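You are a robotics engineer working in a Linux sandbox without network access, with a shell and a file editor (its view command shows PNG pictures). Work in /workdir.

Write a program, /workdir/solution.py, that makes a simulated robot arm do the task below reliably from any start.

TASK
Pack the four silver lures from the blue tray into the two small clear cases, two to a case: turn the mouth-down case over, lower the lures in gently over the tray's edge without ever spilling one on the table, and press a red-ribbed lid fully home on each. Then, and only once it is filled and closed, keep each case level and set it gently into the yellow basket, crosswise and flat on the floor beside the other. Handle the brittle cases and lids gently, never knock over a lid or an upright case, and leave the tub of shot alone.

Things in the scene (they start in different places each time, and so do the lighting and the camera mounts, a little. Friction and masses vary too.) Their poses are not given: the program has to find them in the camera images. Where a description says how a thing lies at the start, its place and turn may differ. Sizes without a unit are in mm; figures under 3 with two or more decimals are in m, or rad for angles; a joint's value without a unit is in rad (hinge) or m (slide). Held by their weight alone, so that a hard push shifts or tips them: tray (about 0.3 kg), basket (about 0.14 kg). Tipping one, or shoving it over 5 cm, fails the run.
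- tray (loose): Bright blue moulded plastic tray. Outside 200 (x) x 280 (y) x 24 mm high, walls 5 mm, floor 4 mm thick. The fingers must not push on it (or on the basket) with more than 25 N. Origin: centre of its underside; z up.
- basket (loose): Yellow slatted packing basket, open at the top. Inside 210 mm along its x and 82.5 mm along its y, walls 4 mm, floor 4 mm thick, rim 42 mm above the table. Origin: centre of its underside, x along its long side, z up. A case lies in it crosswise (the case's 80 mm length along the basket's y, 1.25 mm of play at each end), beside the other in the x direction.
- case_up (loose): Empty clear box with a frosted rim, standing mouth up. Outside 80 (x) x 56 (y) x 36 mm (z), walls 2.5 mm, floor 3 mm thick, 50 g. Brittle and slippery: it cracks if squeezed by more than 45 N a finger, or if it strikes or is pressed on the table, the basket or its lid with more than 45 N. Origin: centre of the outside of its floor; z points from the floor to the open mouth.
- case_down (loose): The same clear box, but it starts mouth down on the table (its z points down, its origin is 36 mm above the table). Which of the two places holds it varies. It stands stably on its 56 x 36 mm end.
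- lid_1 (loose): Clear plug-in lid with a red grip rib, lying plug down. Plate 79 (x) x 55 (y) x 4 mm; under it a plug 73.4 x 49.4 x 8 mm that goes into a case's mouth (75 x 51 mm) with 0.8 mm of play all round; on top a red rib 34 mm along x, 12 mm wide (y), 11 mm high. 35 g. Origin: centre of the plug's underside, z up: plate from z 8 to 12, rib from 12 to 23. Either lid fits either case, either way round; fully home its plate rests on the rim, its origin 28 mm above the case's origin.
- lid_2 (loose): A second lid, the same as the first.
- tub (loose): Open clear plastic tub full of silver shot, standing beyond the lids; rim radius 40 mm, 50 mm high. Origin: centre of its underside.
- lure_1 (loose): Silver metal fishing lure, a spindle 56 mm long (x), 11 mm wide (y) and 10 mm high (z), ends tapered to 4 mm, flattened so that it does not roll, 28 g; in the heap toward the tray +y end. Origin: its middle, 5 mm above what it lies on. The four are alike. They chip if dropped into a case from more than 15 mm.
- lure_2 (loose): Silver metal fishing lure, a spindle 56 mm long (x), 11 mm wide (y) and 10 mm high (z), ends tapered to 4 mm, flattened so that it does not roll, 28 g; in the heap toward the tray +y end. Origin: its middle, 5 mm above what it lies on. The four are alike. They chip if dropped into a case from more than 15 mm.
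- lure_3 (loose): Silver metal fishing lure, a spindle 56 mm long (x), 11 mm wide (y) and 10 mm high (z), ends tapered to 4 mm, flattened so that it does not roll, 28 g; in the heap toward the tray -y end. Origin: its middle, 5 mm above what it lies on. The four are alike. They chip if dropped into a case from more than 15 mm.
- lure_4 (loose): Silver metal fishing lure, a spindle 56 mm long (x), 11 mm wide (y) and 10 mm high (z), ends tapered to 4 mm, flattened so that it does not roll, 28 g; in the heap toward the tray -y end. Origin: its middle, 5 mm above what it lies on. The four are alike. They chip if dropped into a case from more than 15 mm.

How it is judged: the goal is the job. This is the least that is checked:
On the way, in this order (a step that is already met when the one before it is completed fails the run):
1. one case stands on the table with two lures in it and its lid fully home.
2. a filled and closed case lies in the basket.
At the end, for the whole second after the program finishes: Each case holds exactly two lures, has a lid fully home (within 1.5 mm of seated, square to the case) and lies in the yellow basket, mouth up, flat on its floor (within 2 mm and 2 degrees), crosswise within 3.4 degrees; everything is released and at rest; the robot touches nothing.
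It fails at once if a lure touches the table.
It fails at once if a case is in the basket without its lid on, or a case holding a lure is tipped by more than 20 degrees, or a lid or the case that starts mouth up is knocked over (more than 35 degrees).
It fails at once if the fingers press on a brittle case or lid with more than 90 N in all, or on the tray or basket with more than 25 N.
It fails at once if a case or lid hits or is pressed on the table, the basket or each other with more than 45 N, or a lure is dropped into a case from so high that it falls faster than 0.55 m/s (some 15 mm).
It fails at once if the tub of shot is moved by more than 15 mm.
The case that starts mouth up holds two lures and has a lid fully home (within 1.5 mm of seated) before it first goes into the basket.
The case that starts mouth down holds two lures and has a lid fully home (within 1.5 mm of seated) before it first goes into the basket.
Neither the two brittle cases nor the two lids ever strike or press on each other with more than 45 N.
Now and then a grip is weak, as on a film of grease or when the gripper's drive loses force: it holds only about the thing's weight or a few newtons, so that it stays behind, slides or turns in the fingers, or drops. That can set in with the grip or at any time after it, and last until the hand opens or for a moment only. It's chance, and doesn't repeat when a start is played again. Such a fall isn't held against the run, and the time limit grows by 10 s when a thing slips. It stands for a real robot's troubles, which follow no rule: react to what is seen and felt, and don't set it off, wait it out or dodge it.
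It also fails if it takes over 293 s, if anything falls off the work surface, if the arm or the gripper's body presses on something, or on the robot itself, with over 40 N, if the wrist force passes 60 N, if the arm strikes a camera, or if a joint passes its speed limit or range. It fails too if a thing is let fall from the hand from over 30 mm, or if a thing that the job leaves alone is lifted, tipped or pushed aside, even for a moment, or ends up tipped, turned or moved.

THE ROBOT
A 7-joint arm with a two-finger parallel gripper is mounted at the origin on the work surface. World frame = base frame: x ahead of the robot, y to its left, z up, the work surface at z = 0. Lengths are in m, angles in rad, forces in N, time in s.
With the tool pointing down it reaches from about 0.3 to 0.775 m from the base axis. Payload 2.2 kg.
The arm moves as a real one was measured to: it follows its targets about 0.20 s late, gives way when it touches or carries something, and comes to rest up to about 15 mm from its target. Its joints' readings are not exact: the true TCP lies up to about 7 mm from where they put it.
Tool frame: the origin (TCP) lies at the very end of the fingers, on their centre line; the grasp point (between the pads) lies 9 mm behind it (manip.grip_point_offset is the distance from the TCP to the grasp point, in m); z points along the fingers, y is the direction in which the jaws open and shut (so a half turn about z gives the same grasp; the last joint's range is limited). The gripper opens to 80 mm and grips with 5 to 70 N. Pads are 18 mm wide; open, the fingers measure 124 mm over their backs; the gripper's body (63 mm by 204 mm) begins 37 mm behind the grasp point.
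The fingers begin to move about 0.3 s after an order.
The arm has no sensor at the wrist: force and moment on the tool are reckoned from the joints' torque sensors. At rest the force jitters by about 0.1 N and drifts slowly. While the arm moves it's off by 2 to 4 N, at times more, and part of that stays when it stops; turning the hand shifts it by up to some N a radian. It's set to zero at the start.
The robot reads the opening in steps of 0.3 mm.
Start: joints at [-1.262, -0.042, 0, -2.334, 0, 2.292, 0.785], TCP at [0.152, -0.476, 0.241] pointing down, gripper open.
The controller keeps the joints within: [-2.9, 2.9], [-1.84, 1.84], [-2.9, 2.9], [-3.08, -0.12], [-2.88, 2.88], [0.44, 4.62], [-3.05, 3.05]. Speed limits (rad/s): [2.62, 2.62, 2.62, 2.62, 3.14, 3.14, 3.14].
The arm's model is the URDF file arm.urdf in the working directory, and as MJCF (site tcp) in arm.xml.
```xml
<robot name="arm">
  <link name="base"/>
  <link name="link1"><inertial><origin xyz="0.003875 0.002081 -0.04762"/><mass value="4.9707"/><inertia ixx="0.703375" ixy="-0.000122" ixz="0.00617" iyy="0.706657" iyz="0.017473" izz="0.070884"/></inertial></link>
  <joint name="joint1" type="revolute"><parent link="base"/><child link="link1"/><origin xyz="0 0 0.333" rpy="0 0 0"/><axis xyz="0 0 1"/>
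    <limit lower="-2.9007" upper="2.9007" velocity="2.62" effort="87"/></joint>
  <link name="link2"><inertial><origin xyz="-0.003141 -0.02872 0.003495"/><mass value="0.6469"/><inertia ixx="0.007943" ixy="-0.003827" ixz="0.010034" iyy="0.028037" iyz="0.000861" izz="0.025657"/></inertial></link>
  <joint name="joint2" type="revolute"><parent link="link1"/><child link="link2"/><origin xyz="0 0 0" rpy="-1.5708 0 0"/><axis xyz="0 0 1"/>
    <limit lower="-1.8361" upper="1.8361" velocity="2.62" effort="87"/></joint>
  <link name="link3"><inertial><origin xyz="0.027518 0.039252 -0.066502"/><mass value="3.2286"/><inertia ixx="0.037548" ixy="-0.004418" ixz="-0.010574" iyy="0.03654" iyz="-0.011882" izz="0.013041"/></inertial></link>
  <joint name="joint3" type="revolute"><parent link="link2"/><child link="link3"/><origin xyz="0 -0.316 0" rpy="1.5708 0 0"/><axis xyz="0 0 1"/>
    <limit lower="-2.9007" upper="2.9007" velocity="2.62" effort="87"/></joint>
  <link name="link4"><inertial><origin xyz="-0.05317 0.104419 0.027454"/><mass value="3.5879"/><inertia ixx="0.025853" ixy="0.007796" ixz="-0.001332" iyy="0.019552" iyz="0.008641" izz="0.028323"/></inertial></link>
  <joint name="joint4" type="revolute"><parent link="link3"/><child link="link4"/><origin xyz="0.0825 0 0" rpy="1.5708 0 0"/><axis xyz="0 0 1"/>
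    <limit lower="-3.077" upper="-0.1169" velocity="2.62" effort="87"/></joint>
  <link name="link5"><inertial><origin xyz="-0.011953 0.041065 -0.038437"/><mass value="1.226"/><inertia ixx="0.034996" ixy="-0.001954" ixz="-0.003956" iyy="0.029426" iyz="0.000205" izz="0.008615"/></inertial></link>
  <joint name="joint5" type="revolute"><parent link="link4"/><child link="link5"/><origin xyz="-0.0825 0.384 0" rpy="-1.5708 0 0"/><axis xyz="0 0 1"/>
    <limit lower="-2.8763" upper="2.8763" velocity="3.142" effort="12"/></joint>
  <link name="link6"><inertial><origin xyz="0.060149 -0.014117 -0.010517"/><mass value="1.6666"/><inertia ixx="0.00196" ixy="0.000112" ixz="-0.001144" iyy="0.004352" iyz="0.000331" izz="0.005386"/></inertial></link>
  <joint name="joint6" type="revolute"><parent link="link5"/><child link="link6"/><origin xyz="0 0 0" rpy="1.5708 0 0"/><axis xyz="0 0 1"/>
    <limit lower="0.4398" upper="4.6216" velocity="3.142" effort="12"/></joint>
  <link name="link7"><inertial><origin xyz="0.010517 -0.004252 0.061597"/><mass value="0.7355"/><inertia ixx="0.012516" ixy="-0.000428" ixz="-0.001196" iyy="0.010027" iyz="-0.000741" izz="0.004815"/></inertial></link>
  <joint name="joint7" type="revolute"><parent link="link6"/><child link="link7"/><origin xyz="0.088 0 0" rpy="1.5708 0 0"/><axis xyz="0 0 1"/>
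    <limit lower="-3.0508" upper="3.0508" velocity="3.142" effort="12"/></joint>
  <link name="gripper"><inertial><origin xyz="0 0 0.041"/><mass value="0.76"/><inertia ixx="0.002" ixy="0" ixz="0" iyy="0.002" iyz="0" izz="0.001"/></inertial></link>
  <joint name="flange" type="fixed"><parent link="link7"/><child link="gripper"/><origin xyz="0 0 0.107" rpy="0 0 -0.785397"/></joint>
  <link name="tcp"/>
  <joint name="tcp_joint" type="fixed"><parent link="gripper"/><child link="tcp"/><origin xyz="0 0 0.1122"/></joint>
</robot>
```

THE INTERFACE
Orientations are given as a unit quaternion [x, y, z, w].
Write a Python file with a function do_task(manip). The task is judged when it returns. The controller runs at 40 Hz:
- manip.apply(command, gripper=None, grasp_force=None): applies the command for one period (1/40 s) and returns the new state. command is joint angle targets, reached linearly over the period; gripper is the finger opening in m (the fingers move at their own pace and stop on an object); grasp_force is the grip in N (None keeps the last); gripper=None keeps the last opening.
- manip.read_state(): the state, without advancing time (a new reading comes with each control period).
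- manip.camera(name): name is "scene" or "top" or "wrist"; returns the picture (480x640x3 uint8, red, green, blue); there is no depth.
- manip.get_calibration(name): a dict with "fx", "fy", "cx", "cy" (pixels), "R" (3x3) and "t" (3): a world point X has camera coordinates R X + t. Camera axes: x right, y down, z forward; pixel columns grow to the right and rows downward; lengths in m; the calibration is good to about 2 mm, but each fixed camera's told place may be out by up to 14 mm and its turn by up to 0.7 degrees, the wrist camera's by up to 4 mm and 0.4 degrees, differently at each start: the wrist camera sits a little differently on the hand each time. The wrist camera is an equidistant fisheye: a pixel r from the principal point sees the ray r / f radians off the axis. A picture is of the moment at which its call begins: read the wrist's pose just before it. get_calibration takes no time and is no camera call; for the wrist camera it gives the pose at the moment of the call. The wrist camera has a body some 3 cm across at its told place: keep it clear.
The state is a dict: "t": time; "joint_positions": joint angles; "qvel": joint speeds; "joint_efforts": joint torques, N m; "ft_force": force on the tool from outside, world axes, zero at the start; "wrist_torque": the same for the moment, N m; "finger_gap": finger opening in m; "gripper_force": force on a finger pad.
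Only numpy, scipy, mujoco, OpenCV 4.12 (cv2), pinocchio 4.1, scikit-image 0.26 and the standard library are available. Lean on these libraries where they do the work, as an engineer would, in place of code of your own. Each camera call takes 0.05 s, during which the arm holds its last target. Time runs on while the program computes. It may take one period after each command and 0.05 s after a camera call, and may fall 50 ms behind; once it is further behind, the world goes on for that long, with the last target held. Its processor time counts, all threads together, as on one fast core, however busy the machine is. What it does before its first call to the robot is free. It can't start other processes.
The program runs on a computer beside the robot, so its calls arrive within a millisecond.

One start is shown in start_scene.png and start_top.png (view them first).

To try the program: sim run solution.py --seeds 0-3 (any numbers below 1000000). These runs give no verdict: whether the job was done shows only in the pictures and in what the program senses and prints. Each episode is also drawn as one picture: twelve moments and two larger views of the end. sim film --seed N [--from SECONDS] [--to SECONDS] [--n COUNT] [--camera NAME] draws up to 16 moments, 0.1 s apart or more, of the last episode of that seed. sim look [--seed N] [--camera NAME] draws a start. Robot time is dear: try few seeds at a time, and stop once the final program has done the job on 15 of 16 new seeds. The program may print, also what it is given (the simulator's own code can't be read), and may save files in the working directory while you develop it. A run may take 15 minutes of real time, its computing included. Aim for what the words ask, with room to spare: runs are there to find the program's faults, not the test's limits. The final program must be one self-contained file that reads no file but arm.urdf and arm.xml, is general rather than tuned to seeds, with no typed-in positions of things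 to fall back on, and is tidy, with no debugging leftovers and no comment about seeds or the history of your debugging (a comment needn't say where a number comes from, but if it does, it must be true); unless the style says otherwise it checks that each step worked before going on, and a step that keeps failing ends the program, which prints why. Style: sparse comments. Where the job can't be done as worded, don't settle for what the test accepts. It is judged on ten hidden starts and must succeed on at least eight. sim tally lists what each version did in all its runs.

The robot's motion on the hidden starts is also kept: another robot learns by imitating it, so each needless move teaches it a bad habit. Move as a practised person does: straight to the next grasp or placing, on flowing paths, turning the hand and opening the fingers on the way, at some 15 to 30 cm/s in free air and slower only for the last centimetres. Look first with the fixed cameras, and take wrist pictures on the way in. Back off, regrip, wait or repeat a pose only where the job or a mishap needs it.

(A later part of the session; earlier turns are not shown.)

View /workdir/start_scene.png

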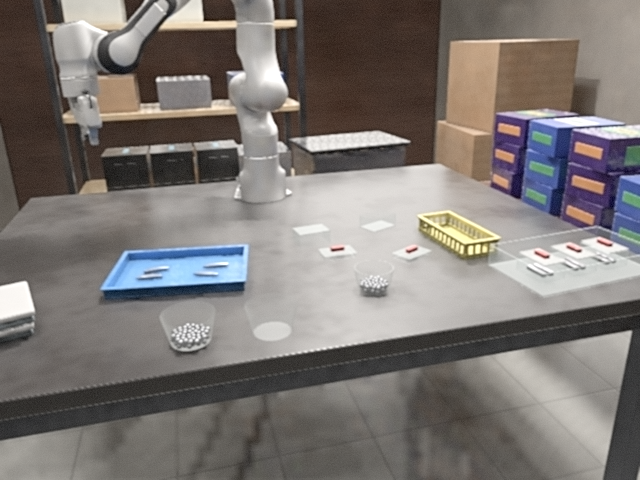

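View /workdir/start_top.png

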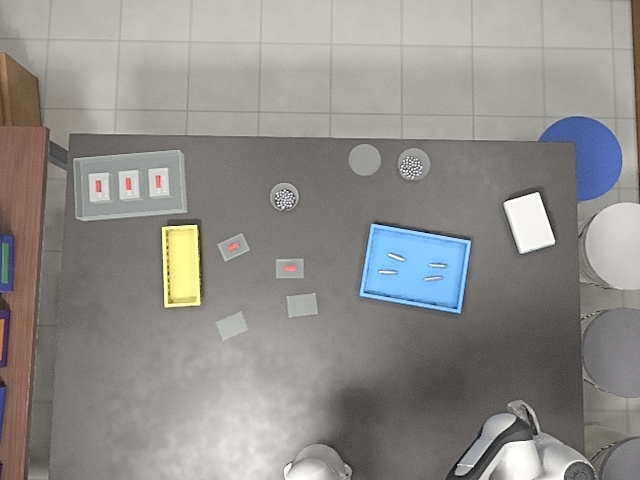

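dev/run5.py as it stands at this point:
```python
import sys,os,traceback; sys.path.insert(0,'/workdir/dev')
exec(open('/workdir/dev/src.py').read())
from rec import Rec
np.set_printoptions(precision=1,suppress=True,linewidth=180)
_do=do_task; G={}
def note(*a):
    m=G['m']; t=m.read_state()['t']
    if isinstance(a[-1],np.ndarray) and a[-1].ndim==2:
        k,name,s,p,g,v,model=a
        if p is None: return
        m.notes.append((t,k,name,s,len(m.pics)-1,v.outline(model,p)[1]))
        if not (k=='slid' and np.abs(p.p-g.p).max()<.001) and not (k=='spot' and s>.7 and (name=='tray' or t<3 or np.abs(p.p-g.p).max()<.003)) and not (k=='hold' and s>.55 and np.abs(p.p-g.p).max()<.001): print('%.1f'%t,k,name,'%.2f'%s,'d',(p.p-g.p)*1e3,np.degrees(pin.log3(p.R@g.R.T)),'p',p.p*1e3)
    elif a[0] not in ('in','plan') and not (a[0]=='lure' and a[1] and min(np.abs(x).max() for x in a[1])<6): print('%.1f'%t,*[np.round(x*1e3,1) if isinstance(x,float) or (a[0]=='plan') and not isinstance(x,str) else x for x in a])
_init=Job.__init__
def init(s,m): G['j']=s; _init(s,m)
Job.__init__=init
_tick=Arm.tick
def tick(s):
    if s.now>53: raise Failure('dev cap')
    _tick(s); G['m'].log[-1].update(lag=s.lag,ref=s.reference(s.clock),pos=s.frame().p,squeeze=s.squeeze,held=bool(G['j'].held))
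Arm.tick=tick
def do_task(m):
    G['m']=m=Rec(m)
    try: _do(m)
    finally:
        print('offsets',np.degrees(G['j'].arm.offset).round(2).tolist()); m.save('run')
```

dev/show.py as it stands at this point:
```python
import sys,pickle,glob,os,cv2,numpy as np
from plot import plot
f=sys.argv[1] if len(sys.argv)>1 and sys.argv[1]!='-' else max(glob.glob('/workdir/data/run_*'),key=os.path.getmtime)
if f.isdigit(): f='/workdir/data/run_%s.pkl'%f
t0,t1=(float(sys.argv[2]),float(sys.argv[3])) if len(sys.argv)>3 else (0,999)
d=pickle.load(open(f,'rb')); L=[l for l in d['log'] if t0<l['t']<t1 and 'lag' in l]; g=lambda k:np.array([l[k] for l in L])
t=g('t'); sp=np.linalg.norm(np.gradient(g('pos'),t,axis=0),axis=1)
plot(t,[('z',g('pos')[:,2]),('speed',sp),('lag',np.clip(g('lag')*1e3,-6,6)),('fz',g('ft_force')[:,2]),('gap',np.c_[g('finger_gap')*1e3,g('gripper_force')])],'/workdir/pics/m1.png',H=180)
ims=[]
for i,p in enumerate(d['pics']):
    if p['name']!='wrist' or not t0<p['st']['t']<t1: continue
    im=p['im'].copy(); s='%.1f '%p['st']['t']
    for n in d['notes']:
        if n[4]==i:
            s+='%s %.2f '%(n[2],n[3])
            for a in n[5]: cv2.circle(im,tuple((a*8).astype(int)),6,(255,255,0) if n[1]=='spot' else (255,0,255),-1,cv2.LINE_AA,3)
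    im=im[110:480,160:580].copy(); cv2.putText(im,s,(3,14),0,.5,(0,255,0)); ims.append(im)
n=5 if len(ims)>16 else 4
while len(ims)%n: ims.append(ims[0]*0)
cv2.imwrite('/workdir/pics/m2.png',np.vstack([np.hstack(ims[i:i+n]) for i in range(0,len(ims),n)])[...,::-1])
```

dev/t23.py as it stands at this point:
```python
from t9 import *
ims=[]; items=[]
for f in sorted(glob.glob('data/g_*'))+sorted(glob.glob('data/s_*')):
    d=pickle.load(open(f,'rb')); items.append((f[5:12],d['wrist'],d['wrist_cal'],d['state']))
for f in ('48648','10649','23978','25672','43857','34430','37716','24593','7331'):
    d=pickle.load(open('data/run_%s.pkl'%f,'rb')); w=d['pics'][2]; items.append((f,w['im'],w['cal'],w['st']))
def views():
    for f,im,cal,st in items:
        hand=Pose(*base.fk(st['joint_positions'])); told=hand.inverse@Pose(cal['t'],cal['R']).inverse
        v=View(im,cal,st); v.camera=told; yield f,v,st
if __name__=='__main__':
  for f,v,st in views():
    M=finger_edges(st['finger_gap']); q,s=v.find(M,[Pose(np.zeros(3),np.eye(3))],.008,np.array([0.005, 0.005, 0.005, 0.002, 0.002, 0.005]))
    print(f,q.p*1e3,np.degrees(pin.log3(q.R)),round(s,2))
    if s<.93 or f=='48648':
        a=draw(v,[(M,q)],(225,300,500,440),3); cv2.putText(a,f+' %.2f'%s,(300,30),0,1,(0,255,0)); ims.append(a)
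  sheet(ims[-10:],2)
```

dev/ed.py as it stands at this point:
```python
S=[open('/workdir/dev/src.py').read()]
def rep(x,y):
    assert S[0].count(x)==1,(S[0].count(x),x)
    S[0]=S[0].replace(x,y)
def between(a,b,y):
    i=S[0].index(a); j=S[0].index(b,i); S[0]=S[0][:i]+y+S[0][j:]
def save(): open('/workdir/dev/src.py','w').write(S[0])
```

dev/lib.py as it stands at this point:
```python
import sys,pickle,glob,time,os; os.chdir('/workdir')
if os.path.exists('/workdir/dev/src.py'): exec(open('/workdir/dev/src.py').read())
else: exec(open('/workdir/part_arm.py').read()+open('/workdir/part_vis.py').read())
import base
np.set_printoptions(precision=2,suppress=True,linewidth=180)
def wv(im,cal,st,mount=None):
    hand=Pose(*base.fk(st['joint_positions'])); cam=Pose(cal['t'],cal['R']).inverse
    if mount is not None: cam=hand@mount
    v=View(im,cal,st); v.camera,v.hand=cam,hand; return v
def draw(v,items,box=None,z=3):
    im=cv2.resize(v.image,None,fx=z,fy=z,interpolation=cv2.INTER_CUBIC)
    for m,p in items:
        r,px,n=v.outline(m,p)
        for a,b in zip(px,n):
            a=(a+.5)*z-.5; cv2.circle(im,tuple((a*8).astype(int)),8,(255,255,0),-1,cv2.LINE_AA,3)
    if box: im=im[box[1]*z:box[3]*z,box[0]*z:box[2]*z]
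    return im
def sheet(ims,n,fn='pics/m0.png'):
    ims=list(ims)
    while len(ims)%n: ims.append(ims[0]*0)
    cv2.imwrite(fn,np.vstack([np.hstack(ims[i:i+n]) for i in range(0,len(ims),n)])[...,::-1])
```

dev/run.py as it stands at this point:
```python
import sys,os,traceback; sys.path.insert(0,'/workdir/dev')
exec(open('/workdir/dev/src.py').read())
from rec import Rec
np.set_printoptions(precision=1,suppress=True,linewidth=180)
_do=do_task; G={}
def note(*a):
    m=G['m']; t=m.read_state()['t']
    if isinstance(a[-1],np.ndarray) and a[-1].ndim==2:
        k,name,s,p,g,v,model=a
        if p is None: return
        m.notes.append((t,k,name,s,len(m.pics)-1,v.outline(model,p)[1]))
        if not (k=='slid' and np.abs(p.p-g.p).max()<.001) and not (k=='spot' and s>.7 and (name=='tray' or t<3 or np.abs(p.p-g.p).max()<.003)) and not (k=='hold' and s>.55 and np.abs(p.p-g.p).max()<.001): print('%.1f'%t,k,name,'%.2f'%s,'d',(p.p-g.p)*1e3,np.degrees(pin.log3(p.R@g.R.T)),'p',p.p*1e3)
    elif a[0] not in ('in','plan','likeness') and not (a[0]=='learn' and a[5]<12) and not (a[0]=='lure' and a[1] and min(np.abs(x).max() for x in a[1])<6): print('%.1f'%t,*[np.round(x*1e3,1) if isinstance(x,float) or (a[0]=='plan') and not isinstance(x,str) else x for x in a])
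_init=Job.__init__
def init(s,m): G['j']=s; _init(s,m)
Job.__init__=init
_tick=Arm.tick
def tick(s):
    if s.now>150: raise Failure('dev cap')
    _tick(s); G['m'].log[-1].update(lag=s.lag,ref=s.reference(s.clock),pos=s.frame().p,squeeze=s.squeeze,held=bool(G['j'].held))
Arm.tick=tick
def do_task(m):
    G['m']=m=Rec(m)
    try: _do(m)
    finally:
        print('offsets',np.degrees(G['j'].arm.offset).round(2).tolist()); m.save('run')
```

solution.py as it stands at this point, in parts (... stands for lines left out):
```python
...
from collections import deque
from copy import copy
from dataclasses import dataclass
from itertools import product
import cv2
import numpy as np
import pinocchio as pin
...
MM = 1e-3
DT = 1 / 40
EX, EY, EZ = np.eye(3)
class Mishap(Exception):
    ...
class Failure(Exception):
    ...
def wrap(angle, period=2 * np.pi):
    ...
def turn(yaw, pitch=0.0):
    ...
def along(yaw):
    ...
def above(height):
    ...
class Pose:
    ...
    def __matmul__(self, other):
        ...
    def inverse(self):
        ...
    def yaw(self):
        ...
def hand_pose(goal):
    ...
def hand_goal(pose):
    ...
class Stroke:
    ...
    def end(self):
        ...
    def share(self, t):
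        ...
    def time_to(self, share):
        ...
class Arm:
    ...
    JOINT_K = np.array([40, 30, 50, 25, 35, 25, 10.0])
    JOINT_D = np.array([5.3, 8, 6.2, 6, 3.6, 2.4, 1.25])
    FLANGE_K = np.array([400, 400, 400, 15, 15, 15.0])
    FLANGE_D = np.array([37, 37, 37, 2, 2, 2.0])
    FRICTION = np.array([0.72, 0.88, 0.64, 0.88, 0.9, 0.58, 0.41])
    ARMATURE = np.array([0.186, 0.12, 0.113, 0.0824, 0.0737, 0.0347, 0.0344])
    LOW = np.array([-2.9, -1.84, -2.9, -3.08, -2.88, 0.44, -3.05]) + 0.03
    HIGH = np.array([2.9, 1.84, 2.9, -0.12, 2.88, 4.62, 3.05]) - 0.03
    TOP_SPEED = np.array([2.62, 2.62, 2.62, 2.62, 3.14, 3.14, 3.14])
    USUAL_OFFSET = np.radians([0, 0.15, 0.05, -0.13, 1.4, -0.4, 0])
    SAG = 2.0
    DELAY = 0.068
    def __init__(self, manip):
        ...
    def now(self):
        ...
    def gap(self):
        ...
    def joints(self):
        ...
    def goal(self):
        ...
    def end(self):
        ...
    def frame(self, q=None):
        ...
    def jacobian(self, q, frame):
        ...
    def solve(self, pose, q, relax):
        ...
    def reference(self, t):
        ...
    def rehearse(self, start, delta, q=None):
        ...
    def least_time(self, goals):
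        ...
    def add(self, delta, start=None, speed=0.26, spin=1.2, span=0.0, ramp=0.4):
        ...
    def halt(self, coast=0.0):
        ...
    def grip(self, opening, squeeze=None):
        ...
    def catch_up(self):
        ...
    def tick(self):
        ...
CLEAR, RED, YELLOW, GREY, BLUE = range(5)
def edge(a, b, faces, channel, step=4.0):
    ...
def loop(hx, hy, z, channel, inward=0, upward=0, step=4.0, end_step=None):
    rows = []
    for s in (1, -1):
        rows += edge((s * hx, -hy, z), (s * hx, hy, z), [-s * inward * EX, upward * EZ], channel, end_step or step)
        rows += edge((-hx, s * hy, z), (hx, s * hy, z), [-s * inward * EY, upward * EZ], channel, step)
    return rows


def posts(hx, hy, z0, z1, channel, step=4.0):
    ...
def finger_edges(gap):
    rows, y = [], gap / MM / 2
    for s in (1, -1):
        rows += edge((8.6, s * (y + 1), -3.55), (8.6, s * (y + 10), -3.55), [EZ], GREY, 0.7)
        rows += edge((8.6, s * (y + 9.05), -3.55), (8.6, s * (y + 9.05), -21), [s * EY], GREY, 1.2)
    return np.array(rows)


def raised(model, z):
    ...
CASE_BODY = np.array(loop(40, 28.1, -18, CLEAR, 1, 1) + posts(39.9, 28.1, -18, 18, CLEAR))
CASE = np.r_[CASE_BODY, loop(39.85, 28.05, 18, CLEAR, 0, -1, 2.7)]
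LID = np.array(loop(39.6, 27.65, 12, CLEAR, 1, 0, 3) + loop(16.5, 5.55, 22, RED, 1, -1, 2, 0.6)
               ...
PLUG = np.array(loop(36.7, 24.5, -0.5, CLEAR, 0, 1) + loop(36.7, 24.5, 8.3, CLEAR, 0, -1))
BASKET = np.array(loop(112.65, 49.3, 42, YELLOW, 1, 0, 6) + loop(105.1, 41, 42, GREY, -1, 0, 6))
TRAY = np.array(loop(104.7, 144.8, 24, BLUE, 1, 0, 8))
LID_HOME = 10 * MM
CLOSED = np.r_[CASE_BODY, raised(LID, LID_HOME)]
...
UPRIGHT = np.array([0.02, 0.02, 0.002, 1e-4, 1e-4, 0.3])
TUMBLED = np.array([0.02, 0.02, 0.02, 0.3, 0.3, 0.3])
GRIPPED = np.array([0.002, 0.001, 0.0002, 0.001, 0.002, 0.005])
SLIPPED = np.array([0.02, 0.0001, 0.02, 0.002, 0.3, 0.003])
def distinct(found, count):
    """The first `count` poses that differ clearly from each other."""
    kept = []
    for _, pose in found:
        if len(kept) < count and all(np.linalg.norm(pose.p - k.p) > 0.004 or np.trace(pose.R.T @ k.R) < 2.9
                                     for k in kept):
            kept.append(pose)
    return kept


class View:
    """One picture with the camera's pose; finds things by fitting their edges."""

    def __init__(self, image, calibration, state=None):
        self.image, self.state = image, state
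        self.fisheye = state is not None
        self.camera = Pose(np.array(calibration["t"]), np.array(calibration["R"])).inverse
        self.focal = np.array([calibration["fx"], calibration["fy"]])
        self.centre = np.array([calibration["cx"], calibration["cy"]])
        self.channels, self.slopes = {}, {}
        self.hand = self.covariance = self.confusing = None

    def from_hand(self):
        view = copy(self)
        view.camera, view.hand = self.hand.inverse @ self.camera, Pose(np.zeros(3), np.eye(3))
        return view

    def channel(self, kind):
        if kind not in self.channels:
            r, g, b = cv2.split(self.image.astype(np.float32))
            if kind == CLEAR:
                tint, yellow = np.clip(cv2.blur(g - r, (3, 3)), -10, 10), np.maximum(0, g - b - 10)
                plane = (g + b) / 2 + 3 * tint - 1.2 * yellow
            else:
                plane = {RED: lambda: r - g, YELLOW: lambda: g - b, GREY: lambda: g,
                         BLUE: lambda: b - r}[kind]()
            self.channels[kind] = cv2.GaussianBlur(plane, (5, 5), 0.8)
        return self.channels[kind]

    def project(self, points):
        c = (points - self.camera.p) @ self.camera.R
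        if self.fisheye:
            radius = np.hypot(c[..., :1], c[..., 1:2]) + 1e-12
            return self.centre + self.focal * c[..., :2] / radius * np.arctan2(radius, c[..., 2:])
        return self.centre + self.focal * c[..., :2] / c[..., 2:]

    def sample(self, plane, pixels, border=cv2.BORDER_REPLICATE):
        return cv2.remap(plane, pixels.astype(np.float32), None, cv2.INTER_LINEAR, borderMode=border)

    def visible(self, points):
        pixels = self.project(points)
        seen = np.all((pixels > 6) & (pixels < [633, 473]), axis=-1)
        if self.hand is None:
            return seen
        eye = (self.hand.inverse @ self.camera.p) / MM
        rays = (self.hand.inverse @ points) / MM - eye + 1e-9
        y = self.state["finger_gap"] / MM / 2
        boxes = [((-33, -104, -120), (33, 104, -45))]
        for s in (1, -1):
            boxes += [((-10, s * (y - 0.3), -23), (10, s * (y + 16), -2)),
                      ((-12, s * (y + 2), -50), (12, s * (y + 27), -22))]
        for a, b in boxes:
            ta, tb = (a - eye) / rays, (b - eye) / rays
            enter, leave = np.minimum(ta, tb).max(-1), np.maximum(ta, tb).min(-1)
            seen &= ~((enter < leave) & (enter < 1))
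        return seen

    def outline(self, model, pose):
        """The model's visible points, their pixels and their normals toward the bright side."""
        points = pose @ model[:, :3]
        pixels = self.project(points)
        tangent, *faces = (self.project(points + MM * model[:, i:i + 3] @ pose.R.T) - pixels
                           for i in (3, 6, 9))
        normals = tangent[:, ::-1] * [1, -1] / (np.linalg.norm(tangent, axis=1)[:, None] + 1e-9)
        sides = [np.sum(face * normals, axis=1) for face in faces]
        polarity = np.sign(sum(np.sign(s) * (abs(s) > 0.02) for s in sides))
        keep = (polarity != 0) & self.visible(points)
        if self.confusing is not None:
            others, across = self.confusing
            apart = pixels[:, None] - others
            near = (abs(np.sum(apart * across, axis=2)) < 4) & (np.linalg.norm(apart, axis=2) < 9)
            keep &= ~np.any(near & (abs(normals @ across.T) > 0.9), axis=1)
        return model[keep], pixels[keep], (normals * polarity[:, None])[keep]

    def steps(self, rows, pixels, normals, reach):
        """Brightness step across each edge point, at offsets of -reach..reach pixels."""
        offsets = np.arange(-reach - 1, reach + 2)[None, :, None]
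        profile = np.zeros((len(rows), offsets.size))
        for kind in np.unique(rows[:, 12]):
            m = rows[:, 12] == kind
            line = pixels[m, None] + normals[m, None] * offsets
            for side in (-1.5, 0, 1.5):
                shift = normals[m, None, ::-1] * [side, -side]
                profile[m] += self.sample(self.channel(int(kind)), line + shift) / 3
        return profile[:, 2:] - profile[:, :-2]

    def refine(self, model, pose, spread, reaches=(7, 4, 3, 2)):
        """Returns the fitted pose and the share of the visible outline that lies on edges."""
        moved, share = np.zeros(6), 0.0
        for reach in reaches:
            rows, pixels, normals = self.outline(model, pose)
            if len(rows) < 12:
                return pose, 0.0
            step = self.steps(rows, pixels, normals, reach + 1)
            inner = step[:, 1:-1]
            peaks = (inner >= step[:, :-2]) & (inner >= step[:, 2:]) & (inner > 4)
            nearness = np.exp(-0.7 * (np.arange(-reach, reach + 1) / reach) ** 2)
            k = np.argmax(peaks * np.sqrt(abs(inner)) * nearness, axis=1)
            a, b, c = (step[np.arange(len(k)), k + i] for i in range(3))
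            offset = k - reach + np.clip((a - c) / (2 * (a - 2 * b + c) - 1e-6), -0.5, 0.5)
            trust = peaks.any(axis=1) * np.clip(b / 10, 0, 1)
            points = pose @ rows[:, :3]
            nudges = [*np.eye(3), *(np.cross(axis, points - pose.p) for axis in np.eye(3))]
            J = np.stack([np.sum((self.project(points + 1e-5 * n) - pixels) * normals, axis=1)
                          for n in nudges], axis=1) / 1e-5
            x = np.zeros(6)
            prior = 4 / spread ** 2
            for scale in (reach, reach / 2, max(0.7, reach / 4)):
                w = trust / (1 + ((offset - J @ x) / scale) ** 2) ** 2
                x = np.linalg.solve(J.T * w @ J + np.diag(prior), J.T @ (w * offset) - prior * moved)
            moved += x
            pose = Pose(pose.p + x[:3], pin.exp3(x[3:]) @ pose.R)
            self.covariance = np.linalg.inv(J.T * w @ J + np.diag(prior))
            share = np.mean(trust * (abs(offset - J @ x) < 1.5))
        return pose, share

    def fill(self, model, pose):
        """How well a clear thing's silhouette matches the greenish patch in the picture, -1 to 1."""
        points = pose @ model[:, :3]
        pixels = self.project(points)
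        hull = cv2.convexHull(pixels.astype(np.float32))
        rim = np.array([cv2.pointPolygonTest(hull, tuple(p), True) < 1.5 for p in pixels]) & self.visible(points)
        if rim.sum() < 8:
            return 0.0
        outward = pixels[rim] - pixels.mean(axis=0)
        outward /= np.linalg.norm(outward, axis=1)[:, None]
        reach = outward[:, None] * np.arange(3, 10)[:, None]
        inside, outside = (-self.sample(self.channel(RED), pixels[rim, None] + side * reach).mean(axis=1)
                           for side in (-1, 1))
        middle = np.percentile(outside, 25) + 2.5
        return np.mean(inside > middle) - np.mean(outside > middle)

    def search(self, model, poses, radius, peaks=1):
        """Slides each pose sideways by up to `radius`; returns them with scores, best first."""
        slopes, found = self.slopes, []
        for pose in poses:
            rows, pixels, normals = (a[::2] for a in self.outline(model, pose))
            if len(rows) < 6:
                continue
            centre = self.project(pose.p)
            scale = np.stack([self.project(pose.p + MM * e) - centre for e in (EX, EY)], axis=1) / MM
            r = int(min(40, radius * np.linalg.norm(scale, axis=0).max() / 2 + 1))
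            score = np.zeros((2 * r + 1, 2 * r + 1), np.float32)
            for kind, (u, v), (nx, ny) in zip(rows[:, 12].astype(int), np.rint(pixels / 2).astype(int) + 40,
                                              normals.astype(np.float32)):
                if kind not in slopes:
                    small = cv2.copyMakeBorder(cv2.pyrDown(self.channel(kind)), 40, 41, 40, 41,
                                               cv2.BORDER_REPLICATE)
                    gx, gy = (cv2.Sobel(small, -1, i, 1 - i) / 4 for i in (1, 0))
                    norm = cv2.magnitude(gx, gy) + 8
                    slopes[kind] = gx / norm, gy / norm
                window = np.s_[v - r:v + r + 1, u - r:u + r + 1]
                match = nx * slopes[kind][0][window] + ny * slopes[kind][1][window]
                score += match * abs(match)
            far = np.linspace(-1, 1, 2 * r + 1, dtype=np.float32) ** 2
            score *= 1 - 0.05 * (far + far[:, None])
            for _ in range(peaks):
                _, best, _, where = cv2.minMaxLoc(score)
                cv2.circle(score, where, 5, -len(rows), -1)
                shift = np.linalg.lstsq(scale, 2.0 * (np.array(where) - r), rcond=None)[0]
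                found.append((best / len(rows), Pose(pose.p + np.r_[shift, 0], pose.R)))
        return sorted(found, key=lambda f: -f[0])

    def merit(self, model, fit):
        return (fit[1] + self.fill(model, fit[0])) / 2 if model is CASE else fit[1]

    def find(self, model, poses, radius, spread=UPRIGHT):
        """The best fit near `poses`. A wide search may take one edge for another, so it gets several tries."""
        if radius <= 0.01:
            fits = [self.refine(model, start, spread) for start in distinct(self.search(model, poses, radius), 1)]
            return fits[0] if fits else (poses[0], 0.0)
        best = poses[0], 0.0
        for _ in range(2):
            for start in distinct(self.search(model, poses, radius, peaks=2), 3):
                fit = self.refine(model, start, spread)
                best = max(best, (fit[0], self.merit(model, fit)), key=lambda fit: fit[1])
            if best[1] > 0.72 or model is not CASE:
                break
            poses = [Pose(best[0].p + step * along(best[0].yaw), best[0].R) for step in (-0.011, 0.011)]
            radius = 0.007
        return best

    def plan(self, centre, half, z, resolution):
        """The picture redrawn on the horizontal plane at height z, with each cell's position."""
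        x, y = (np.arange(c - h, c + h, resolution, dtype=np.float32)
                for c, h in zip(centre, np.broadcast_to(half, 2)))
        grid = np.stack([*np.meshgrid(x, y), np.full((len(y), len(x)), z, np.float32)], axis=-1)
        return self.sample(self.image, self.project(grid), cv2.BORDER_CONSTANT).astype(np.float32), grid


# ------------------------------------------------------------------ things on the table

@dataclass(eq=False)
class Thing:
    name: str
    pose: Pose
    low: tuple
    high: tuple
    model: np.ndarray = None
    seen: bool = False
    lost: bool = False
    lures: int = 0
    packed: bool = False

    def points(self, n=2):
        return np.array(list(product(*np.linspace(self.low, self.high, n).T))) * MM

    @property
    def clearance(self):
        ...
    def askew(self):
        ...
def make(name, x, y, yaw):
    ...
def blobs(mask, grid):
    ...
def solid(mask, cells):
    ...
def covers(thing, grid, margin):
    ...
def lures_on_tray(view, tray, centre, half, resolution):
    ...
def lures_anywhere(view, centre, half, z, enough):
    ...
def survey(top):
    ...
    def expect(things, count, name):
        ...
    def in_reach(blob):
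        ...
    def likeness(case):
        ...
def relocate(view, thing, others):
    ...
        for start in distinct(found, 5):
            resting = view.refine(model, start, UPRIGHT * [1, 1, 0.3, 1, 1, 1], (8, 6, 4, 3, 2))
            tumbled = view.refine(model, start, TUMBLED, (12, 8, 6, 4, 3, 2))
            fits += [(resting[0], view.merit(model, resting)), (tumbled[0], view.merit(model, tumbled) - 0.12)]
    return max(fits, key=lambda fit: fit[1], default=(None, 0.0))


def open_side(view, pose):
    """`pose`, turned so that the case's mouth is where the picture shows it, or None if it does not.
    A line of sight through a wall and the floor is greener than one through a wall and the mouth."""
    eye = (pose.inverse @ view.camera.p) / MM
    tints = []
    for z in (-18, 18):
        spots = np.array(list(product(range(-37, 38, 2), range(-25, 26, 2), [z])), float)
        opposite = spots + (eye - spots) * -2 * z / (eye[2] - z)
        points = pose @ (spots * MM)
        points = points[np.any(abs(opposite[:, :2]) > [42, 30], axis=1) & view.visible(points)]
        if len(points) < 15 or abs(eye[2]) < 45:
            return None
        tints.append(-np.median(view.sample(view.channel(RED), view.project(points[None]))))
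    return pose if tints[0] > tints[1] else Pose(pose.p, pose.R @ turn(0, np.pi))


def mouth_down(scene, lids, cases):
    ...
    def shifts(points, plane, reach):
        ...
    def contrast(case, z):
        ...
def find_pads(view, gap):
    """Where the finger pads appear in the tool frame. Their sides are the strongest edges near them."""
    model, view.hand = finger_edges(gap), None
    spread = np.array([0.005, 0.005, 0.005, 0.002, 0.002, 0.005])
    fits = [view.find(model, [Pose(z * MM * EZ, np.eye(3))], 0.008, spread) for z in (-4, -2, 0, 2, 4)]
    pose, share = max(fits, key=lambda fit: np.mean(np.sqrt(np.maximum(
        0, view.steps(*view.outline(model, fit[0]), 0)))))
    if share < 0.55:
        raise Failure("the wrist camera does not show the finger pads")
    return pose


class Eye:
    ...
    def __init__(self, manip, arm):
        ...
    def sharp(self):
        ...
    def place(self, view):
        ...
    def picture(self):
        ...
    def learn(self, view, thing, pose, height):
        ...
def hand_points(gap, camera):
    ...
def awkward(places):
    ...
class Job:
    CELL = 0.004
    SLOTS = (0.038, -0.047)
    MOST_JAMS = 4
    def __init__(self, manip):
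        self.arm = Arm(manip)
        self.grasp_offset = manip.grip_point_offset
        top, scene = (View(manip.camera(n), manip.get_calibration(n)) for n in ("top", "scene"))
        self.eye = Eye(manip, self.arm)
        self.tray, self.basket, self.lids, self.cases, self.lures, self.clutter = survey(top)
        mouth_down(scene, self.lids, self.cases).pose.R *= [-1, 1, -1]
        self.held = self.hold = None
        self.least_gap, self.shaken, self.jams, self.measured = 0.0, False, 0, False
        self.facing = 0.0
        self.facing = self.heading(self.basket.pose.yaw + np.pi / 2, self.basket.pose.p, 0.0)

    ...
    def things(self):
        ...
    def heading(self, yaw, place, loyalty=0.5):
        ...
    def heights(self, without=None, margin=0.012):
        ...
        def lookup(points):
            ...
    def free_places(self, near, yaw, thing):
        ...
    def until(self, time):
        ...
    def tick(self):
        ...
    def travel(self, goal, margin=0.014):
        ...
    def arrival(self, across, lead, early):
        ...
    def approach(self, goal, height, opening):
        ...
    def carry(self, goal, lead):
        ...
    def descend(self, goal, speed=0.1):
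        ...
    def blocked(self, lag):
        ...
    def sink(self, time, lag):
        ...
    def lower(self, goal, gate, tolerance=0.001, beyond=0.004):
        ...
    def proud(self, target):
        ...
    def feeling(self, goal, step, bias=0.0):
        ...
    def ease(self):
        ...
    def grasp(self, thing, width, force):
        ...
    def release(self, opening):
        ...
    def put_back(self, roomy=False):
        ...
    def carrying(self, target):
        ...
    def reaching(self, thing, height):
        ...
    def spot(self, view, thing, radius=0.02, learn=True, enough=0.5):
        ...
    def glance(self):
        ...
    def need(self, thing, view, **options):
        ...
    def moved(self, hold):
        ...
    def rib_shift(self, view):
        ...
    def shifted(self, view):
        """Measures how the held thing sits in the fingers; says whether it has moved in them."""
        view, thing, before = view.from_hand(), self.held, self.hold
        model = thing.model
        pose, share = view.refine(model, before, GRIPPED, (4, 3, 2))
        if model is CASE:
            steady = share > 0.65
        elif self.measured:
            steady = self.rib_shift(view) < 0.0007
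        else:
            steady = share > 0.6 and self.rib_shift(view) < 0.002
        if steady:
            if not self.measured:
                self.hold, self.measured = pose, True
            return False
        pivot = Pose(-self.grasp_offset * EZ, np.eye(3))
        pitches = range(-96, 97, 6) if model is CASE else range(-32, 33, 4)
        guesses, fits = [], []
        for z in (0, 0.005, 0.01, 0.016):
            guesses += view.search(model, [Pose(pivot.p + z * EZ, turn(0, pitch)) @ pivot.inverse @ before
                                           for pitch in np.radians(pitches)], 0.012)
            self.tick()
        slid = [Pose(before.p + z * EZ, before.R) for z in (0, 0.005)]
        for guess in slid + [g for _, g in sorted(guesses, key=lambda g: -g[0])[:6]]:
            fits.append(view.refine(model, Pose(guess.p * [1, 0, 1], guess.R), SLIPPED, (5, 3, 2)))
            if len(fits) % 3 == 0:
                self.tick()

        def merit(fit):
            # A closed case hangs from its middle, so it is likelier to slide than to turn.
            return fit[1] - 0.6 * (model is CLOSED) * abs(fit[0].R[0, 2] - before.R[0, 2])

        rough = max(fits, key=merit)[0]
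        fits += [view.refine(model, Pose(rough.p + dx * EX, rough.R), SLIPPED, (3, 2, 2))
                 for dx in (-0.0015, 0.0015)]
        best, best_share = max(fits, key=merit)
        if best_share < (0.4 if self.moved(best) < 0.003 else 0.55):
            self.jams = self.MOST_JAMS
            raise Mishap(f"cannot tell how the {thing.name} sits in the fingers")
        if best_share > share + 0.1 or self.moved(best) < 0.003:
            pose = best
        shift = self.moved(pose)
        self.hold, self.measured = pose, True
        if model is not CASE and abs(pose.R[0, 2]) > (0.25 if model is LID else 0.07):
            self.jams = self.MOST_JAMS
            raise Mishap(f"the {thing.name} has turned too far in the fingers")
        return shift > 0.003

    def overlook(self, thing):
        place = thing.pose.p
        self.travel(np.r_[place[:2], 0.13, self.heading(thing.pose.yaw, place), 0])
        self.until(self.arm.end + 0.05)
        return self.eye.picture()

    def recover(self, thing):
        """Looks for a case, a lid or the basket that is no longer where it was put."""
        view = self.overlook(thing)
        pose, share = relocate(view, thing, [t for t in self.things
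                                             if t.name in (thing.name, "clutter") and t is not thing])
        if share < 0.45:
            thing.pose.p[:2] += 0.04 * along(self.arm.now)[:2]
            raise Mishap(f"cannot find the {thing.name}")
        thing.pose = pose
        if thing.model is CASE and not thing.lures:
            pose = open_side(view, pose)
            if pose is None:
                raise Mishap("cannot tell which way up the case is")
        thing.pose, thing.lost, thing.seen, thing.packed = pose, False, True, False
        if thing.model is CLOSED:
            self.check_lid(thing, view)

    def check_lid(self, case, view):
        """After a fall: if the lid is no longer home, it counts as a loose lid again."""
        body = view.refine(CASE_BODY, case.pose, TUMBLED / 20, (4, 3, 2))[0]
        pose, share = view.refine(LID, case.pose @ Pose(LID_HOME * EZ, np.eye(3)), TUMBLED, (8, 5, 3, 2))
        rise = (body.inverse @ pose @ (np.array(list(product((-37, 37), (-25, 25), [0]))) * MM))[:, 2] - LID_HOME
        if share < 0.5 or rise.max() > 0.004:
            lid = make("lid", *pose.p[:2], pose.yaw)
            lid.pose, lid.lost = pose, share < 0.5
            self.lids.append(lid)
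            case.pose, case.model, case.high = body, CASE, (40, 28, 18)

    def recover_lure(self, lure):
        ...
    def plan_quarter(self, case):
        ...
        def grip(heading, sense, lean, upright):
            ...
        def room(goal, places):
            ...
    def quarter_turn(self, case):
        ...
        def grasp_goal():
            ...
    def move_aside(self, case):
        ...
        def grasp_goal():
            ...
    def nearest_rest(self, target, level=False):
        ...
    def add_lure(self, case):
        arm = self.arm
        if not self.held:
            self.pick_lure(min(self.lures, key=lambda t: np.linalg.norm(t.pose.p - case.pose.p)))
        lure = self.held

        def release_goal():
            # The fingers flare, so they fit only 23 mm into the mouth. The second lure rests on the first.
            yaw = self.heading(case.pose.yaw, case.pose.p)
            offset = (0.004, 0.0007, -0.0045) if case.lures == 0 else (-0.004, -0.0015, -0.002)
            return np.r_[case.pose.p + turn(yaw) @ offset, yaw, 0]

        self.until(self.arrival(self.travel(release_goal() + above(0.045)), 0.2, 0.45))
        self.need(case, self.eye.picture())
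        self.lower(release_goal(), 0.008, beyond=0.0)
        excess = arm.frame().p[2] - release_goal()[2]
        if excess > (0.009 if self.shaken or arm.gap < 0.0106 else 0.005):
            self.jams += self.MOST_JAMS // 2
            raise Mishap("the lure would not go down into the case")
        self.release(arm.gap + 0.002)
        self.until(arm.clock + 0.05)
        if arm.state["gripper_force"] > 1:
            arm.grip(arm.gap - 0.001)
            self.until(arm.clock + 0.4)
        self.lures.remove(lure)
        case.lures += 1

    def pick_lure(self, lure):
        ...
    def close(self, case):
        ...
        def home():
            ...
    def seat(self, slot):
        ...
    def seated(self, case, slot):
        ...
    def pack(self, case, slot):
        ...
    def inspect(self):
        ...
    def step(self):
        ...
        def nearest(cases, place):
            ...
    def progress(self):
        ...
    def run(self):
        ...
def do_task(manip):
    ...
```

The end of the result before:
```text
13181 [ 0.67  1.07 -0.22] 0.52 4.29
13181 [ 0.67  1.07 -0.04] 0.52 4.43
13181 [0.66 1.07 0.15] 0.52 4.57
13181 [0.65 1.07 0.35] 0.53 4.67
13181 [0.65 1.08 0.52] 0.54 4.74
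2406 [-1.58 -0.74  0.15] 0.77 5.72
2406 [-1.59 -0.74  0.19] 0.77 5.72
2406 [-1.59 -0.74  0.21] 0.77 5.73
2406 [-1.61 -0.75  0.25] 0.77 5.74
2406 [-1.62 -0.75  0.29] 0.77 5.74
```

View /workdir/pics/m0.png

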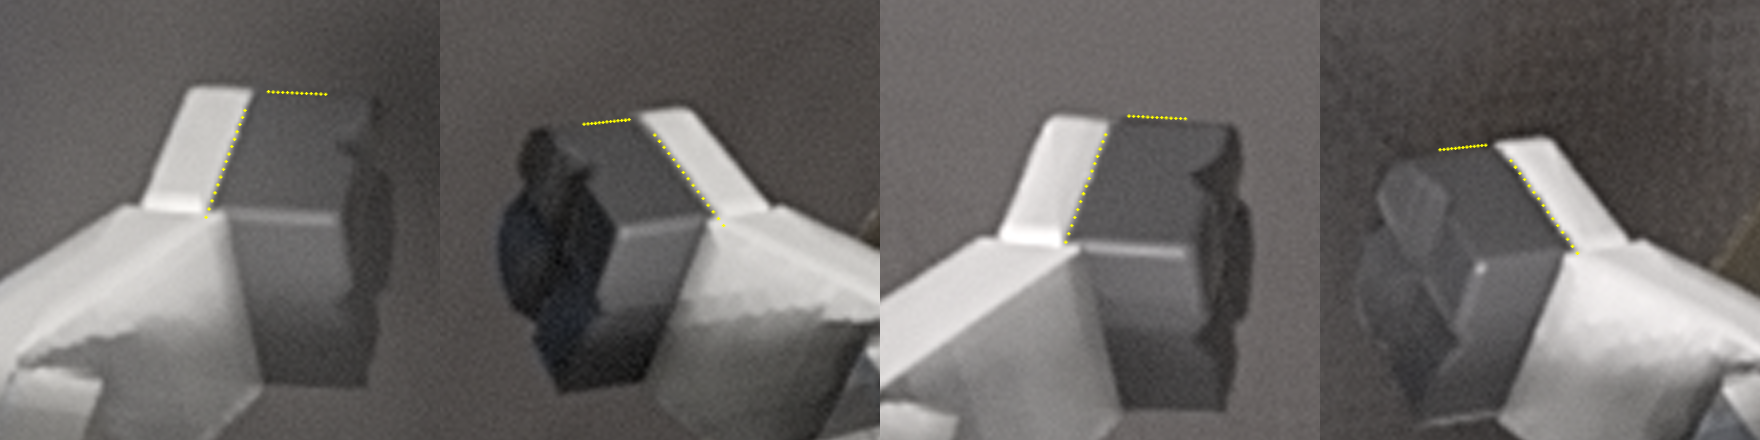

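```bash
cd /workdir; sed "s/s.now>150/s.now>11/" dev/run.py > dev/run5.py; sim run dev/run5.py --seeds 301 | cut -c1-170; python3 dev/show.py - 2 12; cd dev; cat > t28.py <<'E'
from t23 import *
O=[]
for f,v,st in views():
    try: q=find_pads(v,st['finger_gap'])
    except Failure: continue
    if v.refine(finger_edges(.08),q,np.full(6,1e-5),(2,))[1]<.93: continue
    y=st['finger_gap']/MM/2; o=[]
    for s in (1,-1):
        for a,b in ((8.5,11.5),(11.5,14.5),(9.3,14)):
            M=np.array(edge((8.6,s*(y+a),-3.55),(8.6,s*(y+b),-3.55),[-EZ],GREY,.5)); M[:,1]=s*np.linspace(y+a+1.5*(a<9),y+b,len(M))*MM
            rows,px,n=v.outline(M,q); p=v.steps(rows,px,n,5).mean(0); k=np.argmax(p[1:-1])+1
            sens=((v.project(q@(rows[:,:3]+MM*EZ))-px)*n).sum(1).mean()
            o+=[(k-5+(p[k-1]-p[k+1])/(2*(p[k-1]-2*p[k]+p[k+1])))/sens if p[k]>15 else np.nan]
    O.append(o)
O=np.array(O); print(len(O),np.nanmedian(O,0),np.nanstd(O,0),np.isnan(O).sum(0))
E
python3 t28.py
```

View /workdir/pics/m2.png

```text
seed 301: ran (12.31 s, 1.21 s of it while the program computed)
  peaks (forces smoothed over 0.04 s; joint_speed as a share of its limit): {'wrist_N': 4.23, 'joint_speed': 0.4}
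  printed:
    3.6 spot case 0.61 d [-0.1  0.8  0.3] [ 0. -0.  0.] p [566.3 140.8  18.3]
    5.1 hold case 0.37 d [-0.3 -0.1 -0. ] [-0.  0.  0.] p [-18.8  -0.1   4.1]
    5.2 slid case 0.37 d [-0.3 -0.  -1.2] [-0.  -1.5 -0. ] p [-18.8  -0.    2.9]
    5.2 s: cannot tell how the case sits in the fingers
    10.4 recover case 0.81 d [-0.3  0.1  0.2] [-179.9   -5.3   -0.2] p [592.2 154.9  18.3]
    10.4 mouth [ 79.1  17.9 207.2] [1.1 0.3]
    Stopped: dev cap
    offsets [0.0, 0.23, 0.02, -0.18, 1.35, -0.66, -0.0]
    saved /workdir/data/run_2406.pkl
seed 301 drawn, picture: /workdir/pics/film_102_301.png
1 run
22 [ 0.73  0.51  0.72 -0.08 -0.1  -0.04] [0.22 0.2  0.24 0.12 0.11 0.11] [11 11 11 15 16 16]
```

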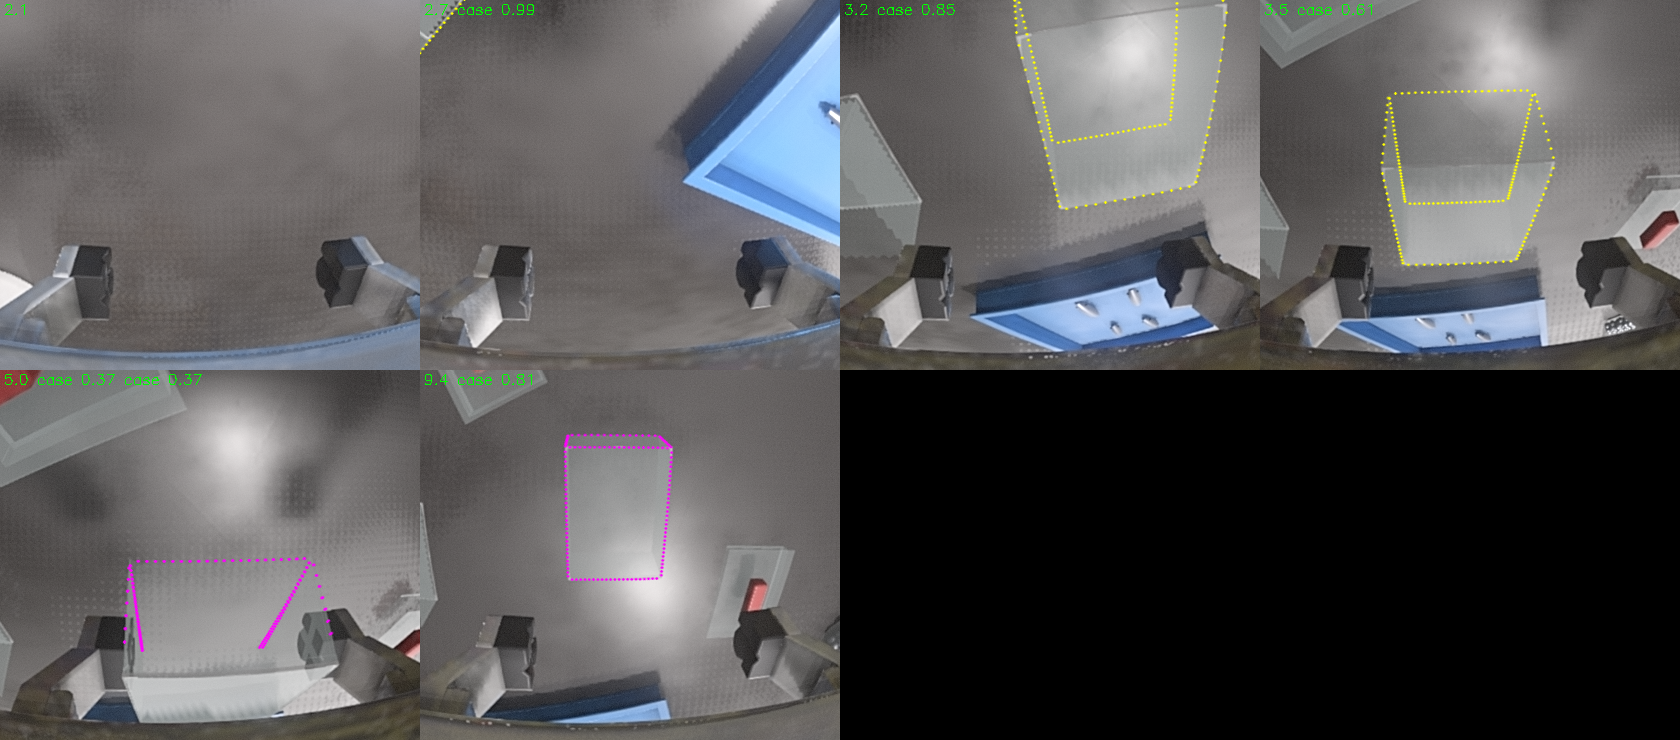

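```bash
cd /workdir/dev; python3 - <<'E'
from ed import *
rep("""    for s in (1, -1):
        rows += edge((8.6, s * (y + 1), -3.55)""","""    for s, tip in ((1, -2.95), (-1, -3.6)):
        rows += edge((8.6, s * (y + 9), tip), (8.6, s * (y + 16), tip), [-EZ], GREY, 0.8)
        rows += edge((8.6, s * (y + 1), -3.55)""")
rep("""    if share < 0.55:
        raise Failure("the wrist""","""    if share < 0.4:
        raise Failure("the wrist""")
between("def open_side(view, pose):","    eye = (pose.inverse",'''def mouth_evidence(view, pose):
    """Positive if the case's mouth is where `pose` has it, negative if opposite, zero if it doesn't show.
    A line of sight through a wall and the floor is greener than one through a wall and the mouth."""
''')
rep("""abs(eye[2]) < 45:
            return None""","""abs(eye[2]) < 45:
            return 0.0""")
rep("    return pose if tints[0] > tints[1] else Pose(pose.p, pose.R @ turn(0, np.pi))","    return tints[0] - tints[1]")
rep("""    def overlook(self, thing):
        place = thing.pose.p
        self.travel(np.r_[place[:2], 0.13, self.heading(thing.pose.yaw, place), 0])
""","""    def overlook(self, thing, back=0.0):
        yaw = self.heading(thing.pose.yaw, thing.pose.p)
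        self.travel(np.r_[(thing.pose.p - back * along(yaw))[:2], 0.13, yaw, 0])
""")
between("        thing.pose = pose\n        if thing.model is CASE and not thing.lures:","    def check_lid(","""        before = thing.pose
        thing.pose, thing.lost, thing.seen, thing.packed = pose, False, True, False
        if thing.model is CLOSED:
            self.check_lid(thing, view)
        elif thing.model is CASE and not thing.lures:
            self.find_mouth(thing, view, before)

    def find_mouth(self, case, view, before):
        \"\"\"Glare can hide which way up a case is; then it takes a second look from the other end.\"\"\"
        evidence = mouth_evidence(view, case.pose)
        if abs(evidence) < 2:
            view = self.overlook(case, back=0.18)
            evidence += mouth_evidence(view, view.find(CASE, [case.pose], 0.006)[0])
        if evidence + 0.7 * case.pose.R[:, 2] @ before.R[:, 2] < 0:
            case.invert()
        case.guessed = True

""")
rep("""    packed: bool = False
""","""    packed: bool = False
    guessed: bool = False

    def invert(self):
        self.pose = Pose(self.pose.p, self.pose.R * [-1, 1, -1])
""")
rep("mouth_down(scene, self.lids, self.cases).pose.R *= [-1, 1, -1]","mouth_down(scene, self.lids, self.cases).invert()")
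rep("""            self.jams += self.MOST_JAMS // 2
""","""            self.jams += self.MOST_JAMS // 2
            if self.jams >= self.MOST_JAMS and case.guessed and not case.lures and excess > 0.018:
                case.invert()  # the fingers came down on its floor
""")
rep("""        if best_share < (0.4 if self.moved(best)""","""        if model is CASE and 0.2 < share > best_share - 0.1:
            return False  # faint against glare, but it fits nowhere else any better
        if best_share < (0.4 if self.moved(best)""")
rep("if model is CASE and 0.2 < share > best_share - 0.1:","if model is CASE and share > max(0.2, best_share - 0.1):")
save()
E
cat > t29.py <<'E'
from t23 import *
import lib
new=lib.finger_edges
def old(gap):
    M=new(gap); return M[M[:,8]>-.5]
for f,v,st in views():
    lib.finger_edges=old
    try: a=find_pads(v,.08)
    except Failure: a=None
    lib.finger_edges=new; b=find_pads(v,.08); s=v.refine(new(.08),b,np.full(6,1e-5),(2,))[1]
    print(f[:7],'%.2f'%s,None if a is None else '%.2f %.2f'%(np.abs(a.p-b.p).max()*1e3,np.degrees(a.yaw-b.yaw)),end=' | ')
E
python3 t29.py; cd ..; sim run dev/run.py --seeds 301,305 | cut -c1-150 | grep -v "drawn\|offsets" | head -70
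```

```text
g_1045. 0.86 0.01 0.00 | g_11065 0.97 0.02 -0.01 | g_12025 0.88 0.38 -0.01 | g_12301 0.72 0.00 -0.00 | g_13181 0.65 0.19 -0.00 | g_16039 0.97 0.03 0.02 | g_20450 0.88 0.07 0.03 | g_21922 0.95 0.02 0.03 | g_23063 0.96 0.11 -0.04 | g_23820 0.97 0.07 -0.00 | g_2406. 0.81 0.33 -0.08 | g_26909 0.81 0.11 0.03 | g_30355 0.96 0.05 -0.06 | g_30874 0.99 0.01 -0.03 | g_3095. 0.89 0.09 0.04 | g_3562. 0.96 0.07 0.00 | g_35651 0.84 0.34 -0.09 | g_3620. 0.99 0.12 -0.02 | g_38703 0.86 0.00 -0.00 | g_39287 0.99 0.05 -0.00 | g_39999 0.85 0.00 -0.00 | g_40307 0.87 0.20 -0.05 | g_42174 0.81 0.01 -0.01 | g_48544 0.84 0.02 -0.03 | g_49046 0.95 0.05 -0.00 | g_49373 0.96 0.04 0.04 | g_49649 0.94 0.03 -0.03 | g_52303 0.91 0.15 -0.02 | g_54967 0.80 0.10 0.06 | g_61380 0.90 0.04 -0.02 | g_8898. 1.00 0.03 -0.04 | g_9210. 0.86 0.04 -0.03 | s_17992 0.86 0.03 -0.02 | s_17992 0.88 0.02 -0.01 | s_17992 0.86 0.02 0.01 | s_17992 0.86 0.02 0.01 | s_17992 0.74 0.00 0.00 | s_17992 0.74 0.00 0.00 | s_17992 0.85 0.04 -0.02 | s_17992 0.96 0.02 0.04 | s_17992 0.99 0.07 -0.02 | s_17992 0.79 0.08 0.00 | s_17992 0.86 0.03 -0.02 | s_17992 0.74 0.00 0.00 | 48648 0.73 0.00 0.00 | 10649 0.96 0.14 -0.08 | 23978 0.84 0.05 0.04 | 25672 0.86 0.03 0.00 | 43857 0.99 0.02 0.05 | 34430 0.82 0.04 -0.05 | 37716 0.85 0.03 0.01 | 24593 0.83 0.28 0.10 | 7331 0.96 0.04 0.02 | seed 301: ran (81.78 s, 2.88 s of it while the program computed)
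  peaks (forces smoothed over 0.04 s; joint_speed as a share of its limit): {'wrist_N': 14.73, 'joint_speed': 0.48}
  printed:
    3.5 spot case 0.63 d [-0.   0.7  0.3] [ 0.  -0.   0.1] p [566.5 140.6  18.3]
    5.0 hold case 0.35 d [-0.1 -0.2 -0. ] [0. 0. 0.] p [-18.6  -0.2   4. ]
    5.2 slid case 0.37 d [-0.4 -0.  -1.6] [-0.  -1.2 -0. ] p [-18.9  -0.    2.4]
    7.5 set 0.1
    9.3 spot case 0.47 d [ 0.5 -1.9  0. ] [0. 0. 2.] p [587.6 138.6  40. ]
    9.3 s: the case is not where it was
    11.8 recover case 0.83 d [-0.3 -0.4 -0.2] [-0.   0.  -0.5] p [586.8 140.   39.8]
    11.8 mouth [-185.9   18.8   78.6] [1.1 3. ]
    17.4 hold case 0.51 d [ 0.1  0.  -0. ] [ 0. -0. -0.] p [-18.8   0.    4.3]
    17.5 slid case 0.56 d [1.9 0.  2.5] [0.  6.1 0. ] p [-17.1   0.    6.8]
    18.5 set 1.6
    37.4 s: the lure would not go down into the case
    38.4 s: the lure would not go down into the case
    44.0 streaks [(0.73, array([ 588., -244.,    7.])), (0.8, array([ 596., -184.,    7.]))]
    45.7 spot case 0.60 d [ 0.5 -0.3  0.6] [ 0. -0. -0.] p [587.8 139.   18.6]
    47.2 hold case 0.47 d [ 0.1 -0.1 -0. ] [-0.  0. -0.] p [-18.3  -0.1   3.7]
    47.3 slid case 0.50 d [ 0.5 -0.  -1.3] [-0.   0.5 -0. ] p [-18.   -0.    2.4]
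    49.7 set -0.8
    51.6 spot case 0.43 d [ 0.6 -2.   0. ] [ 0.   0.  -0.2] p [589.5 136.5  40. ]
    51.5 s: the case is not where it was
    53.8 recover case 0.81 d [ 0.3 -1.1 -0.2] [-0.   0.  -0.4] p [589.2 137.3  39.8]
    53.8 mouth [-185.8   19.6   79.4] [1.1 3. ]
    59.5 slid case 0.59 d [1.7 0.1 2.5] [0.  5.5 0. ] p [-17.3   0.    6.7]
    60.5 set 2.2
    66.4 s: the lure would not go down into the case
    67.4 s: the lure would not go down into the case
    72.8 streaks [(0.73, array([ 587., -244.,    7.])), (0.8, array([ 594., -183.,    7.]))]
    74.5 spot case 0.59 d [ 0.6 -0.4  0.5] [-0.  -0.  -0.1] p [589.4 136.5  18.5]
    76.0 hold case 0.47 d [-0.2 -0.1 -0. ] [-0.  0. -0.] p [-18.6  -0.1   3.8]
    76.1 slid case 0.50 d [ 0.5 -0.  -1.3] [-0.   0.5 -0. ] p [-17.9  -0.    2.5]
    78.5 set -0.9
    80.4 spot case 0.45 d [ 0.9 -2.1  0. ] [0.  0.  0.9] p [591.4 133.9  40. ]
    80.3 s: the case is not where it was
    Stopped: the same step keeps failing: the case is not where it was
    saved /workdir/data/run_2406.pkl
seed 305: ran (66.4 s, 0.47 s of it while the program computed)
  peaks (forces smoothed over 0.04 s; joint_speed as a share of its limit): {'wrist_N': 8.16, 'joint_speed': 0.73}
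  printed:
    6.2 hold case 0.49 d [0. 0. 0.] [-0.  0.  0.] p [16.  -0.2  6.5]
    6.4 slid case 0.54 d [-0.6  0.2  2.9] [ 0.   0.4 -0. ] p [15.5 -0.   9.3]
    7.4 set 0.2
    13.0 set -0.2
    31.8 spot case 0.68 d [ 0.9 -0.3 -1. ] [-0.   0.  -0.5] p [513.9 -12.1  17. ]
    38.4 spot case 0.64 d [ 0.1 -0.1 -0.9] [ 0.  -0.   0.3] p [514.2 -12.   17.1]
    41.1 spot lid 0.97 d [1.3 3.4 0.4] [ 0.   0.  -0.2] p [655.2 -31.4   0.4]
    43.3 spot case 0.50 d [-0.2  0.4 -0. ] [-0.   0.  -0.3] p [513.9 -11.5  18.3]
    44.6 proud -0.4 -0.3 [-0.7  0.1 -1.8]
    49.3 spot case 0.52 d [-0.1  0.7 -0. ] [ 0.   0.  -0.3] p [464.6 129.4  18.1]
    50.7 proud -0.7 -0.5 [-0.9 -0.3 -2.1]
    56.5 proud -0.3 -0.2 [-0.5 -0.  -1.9]
    63.6 proud 0.2 0.4 [-0.5 -0.4 -2. ]
    65.0 final case 0.81 d [ 1.   0.3 -0.8] [-0.1  0.1 -0.1] p [449.5 310.   21.2]
    65.0 final case 0.79 d [ 0.8  0.3 -0.7] [-0.   0.1 -0.7] p [534.2 310.1  21. ]
    saved /workdir/data/run_13181.pkl
2 run
```

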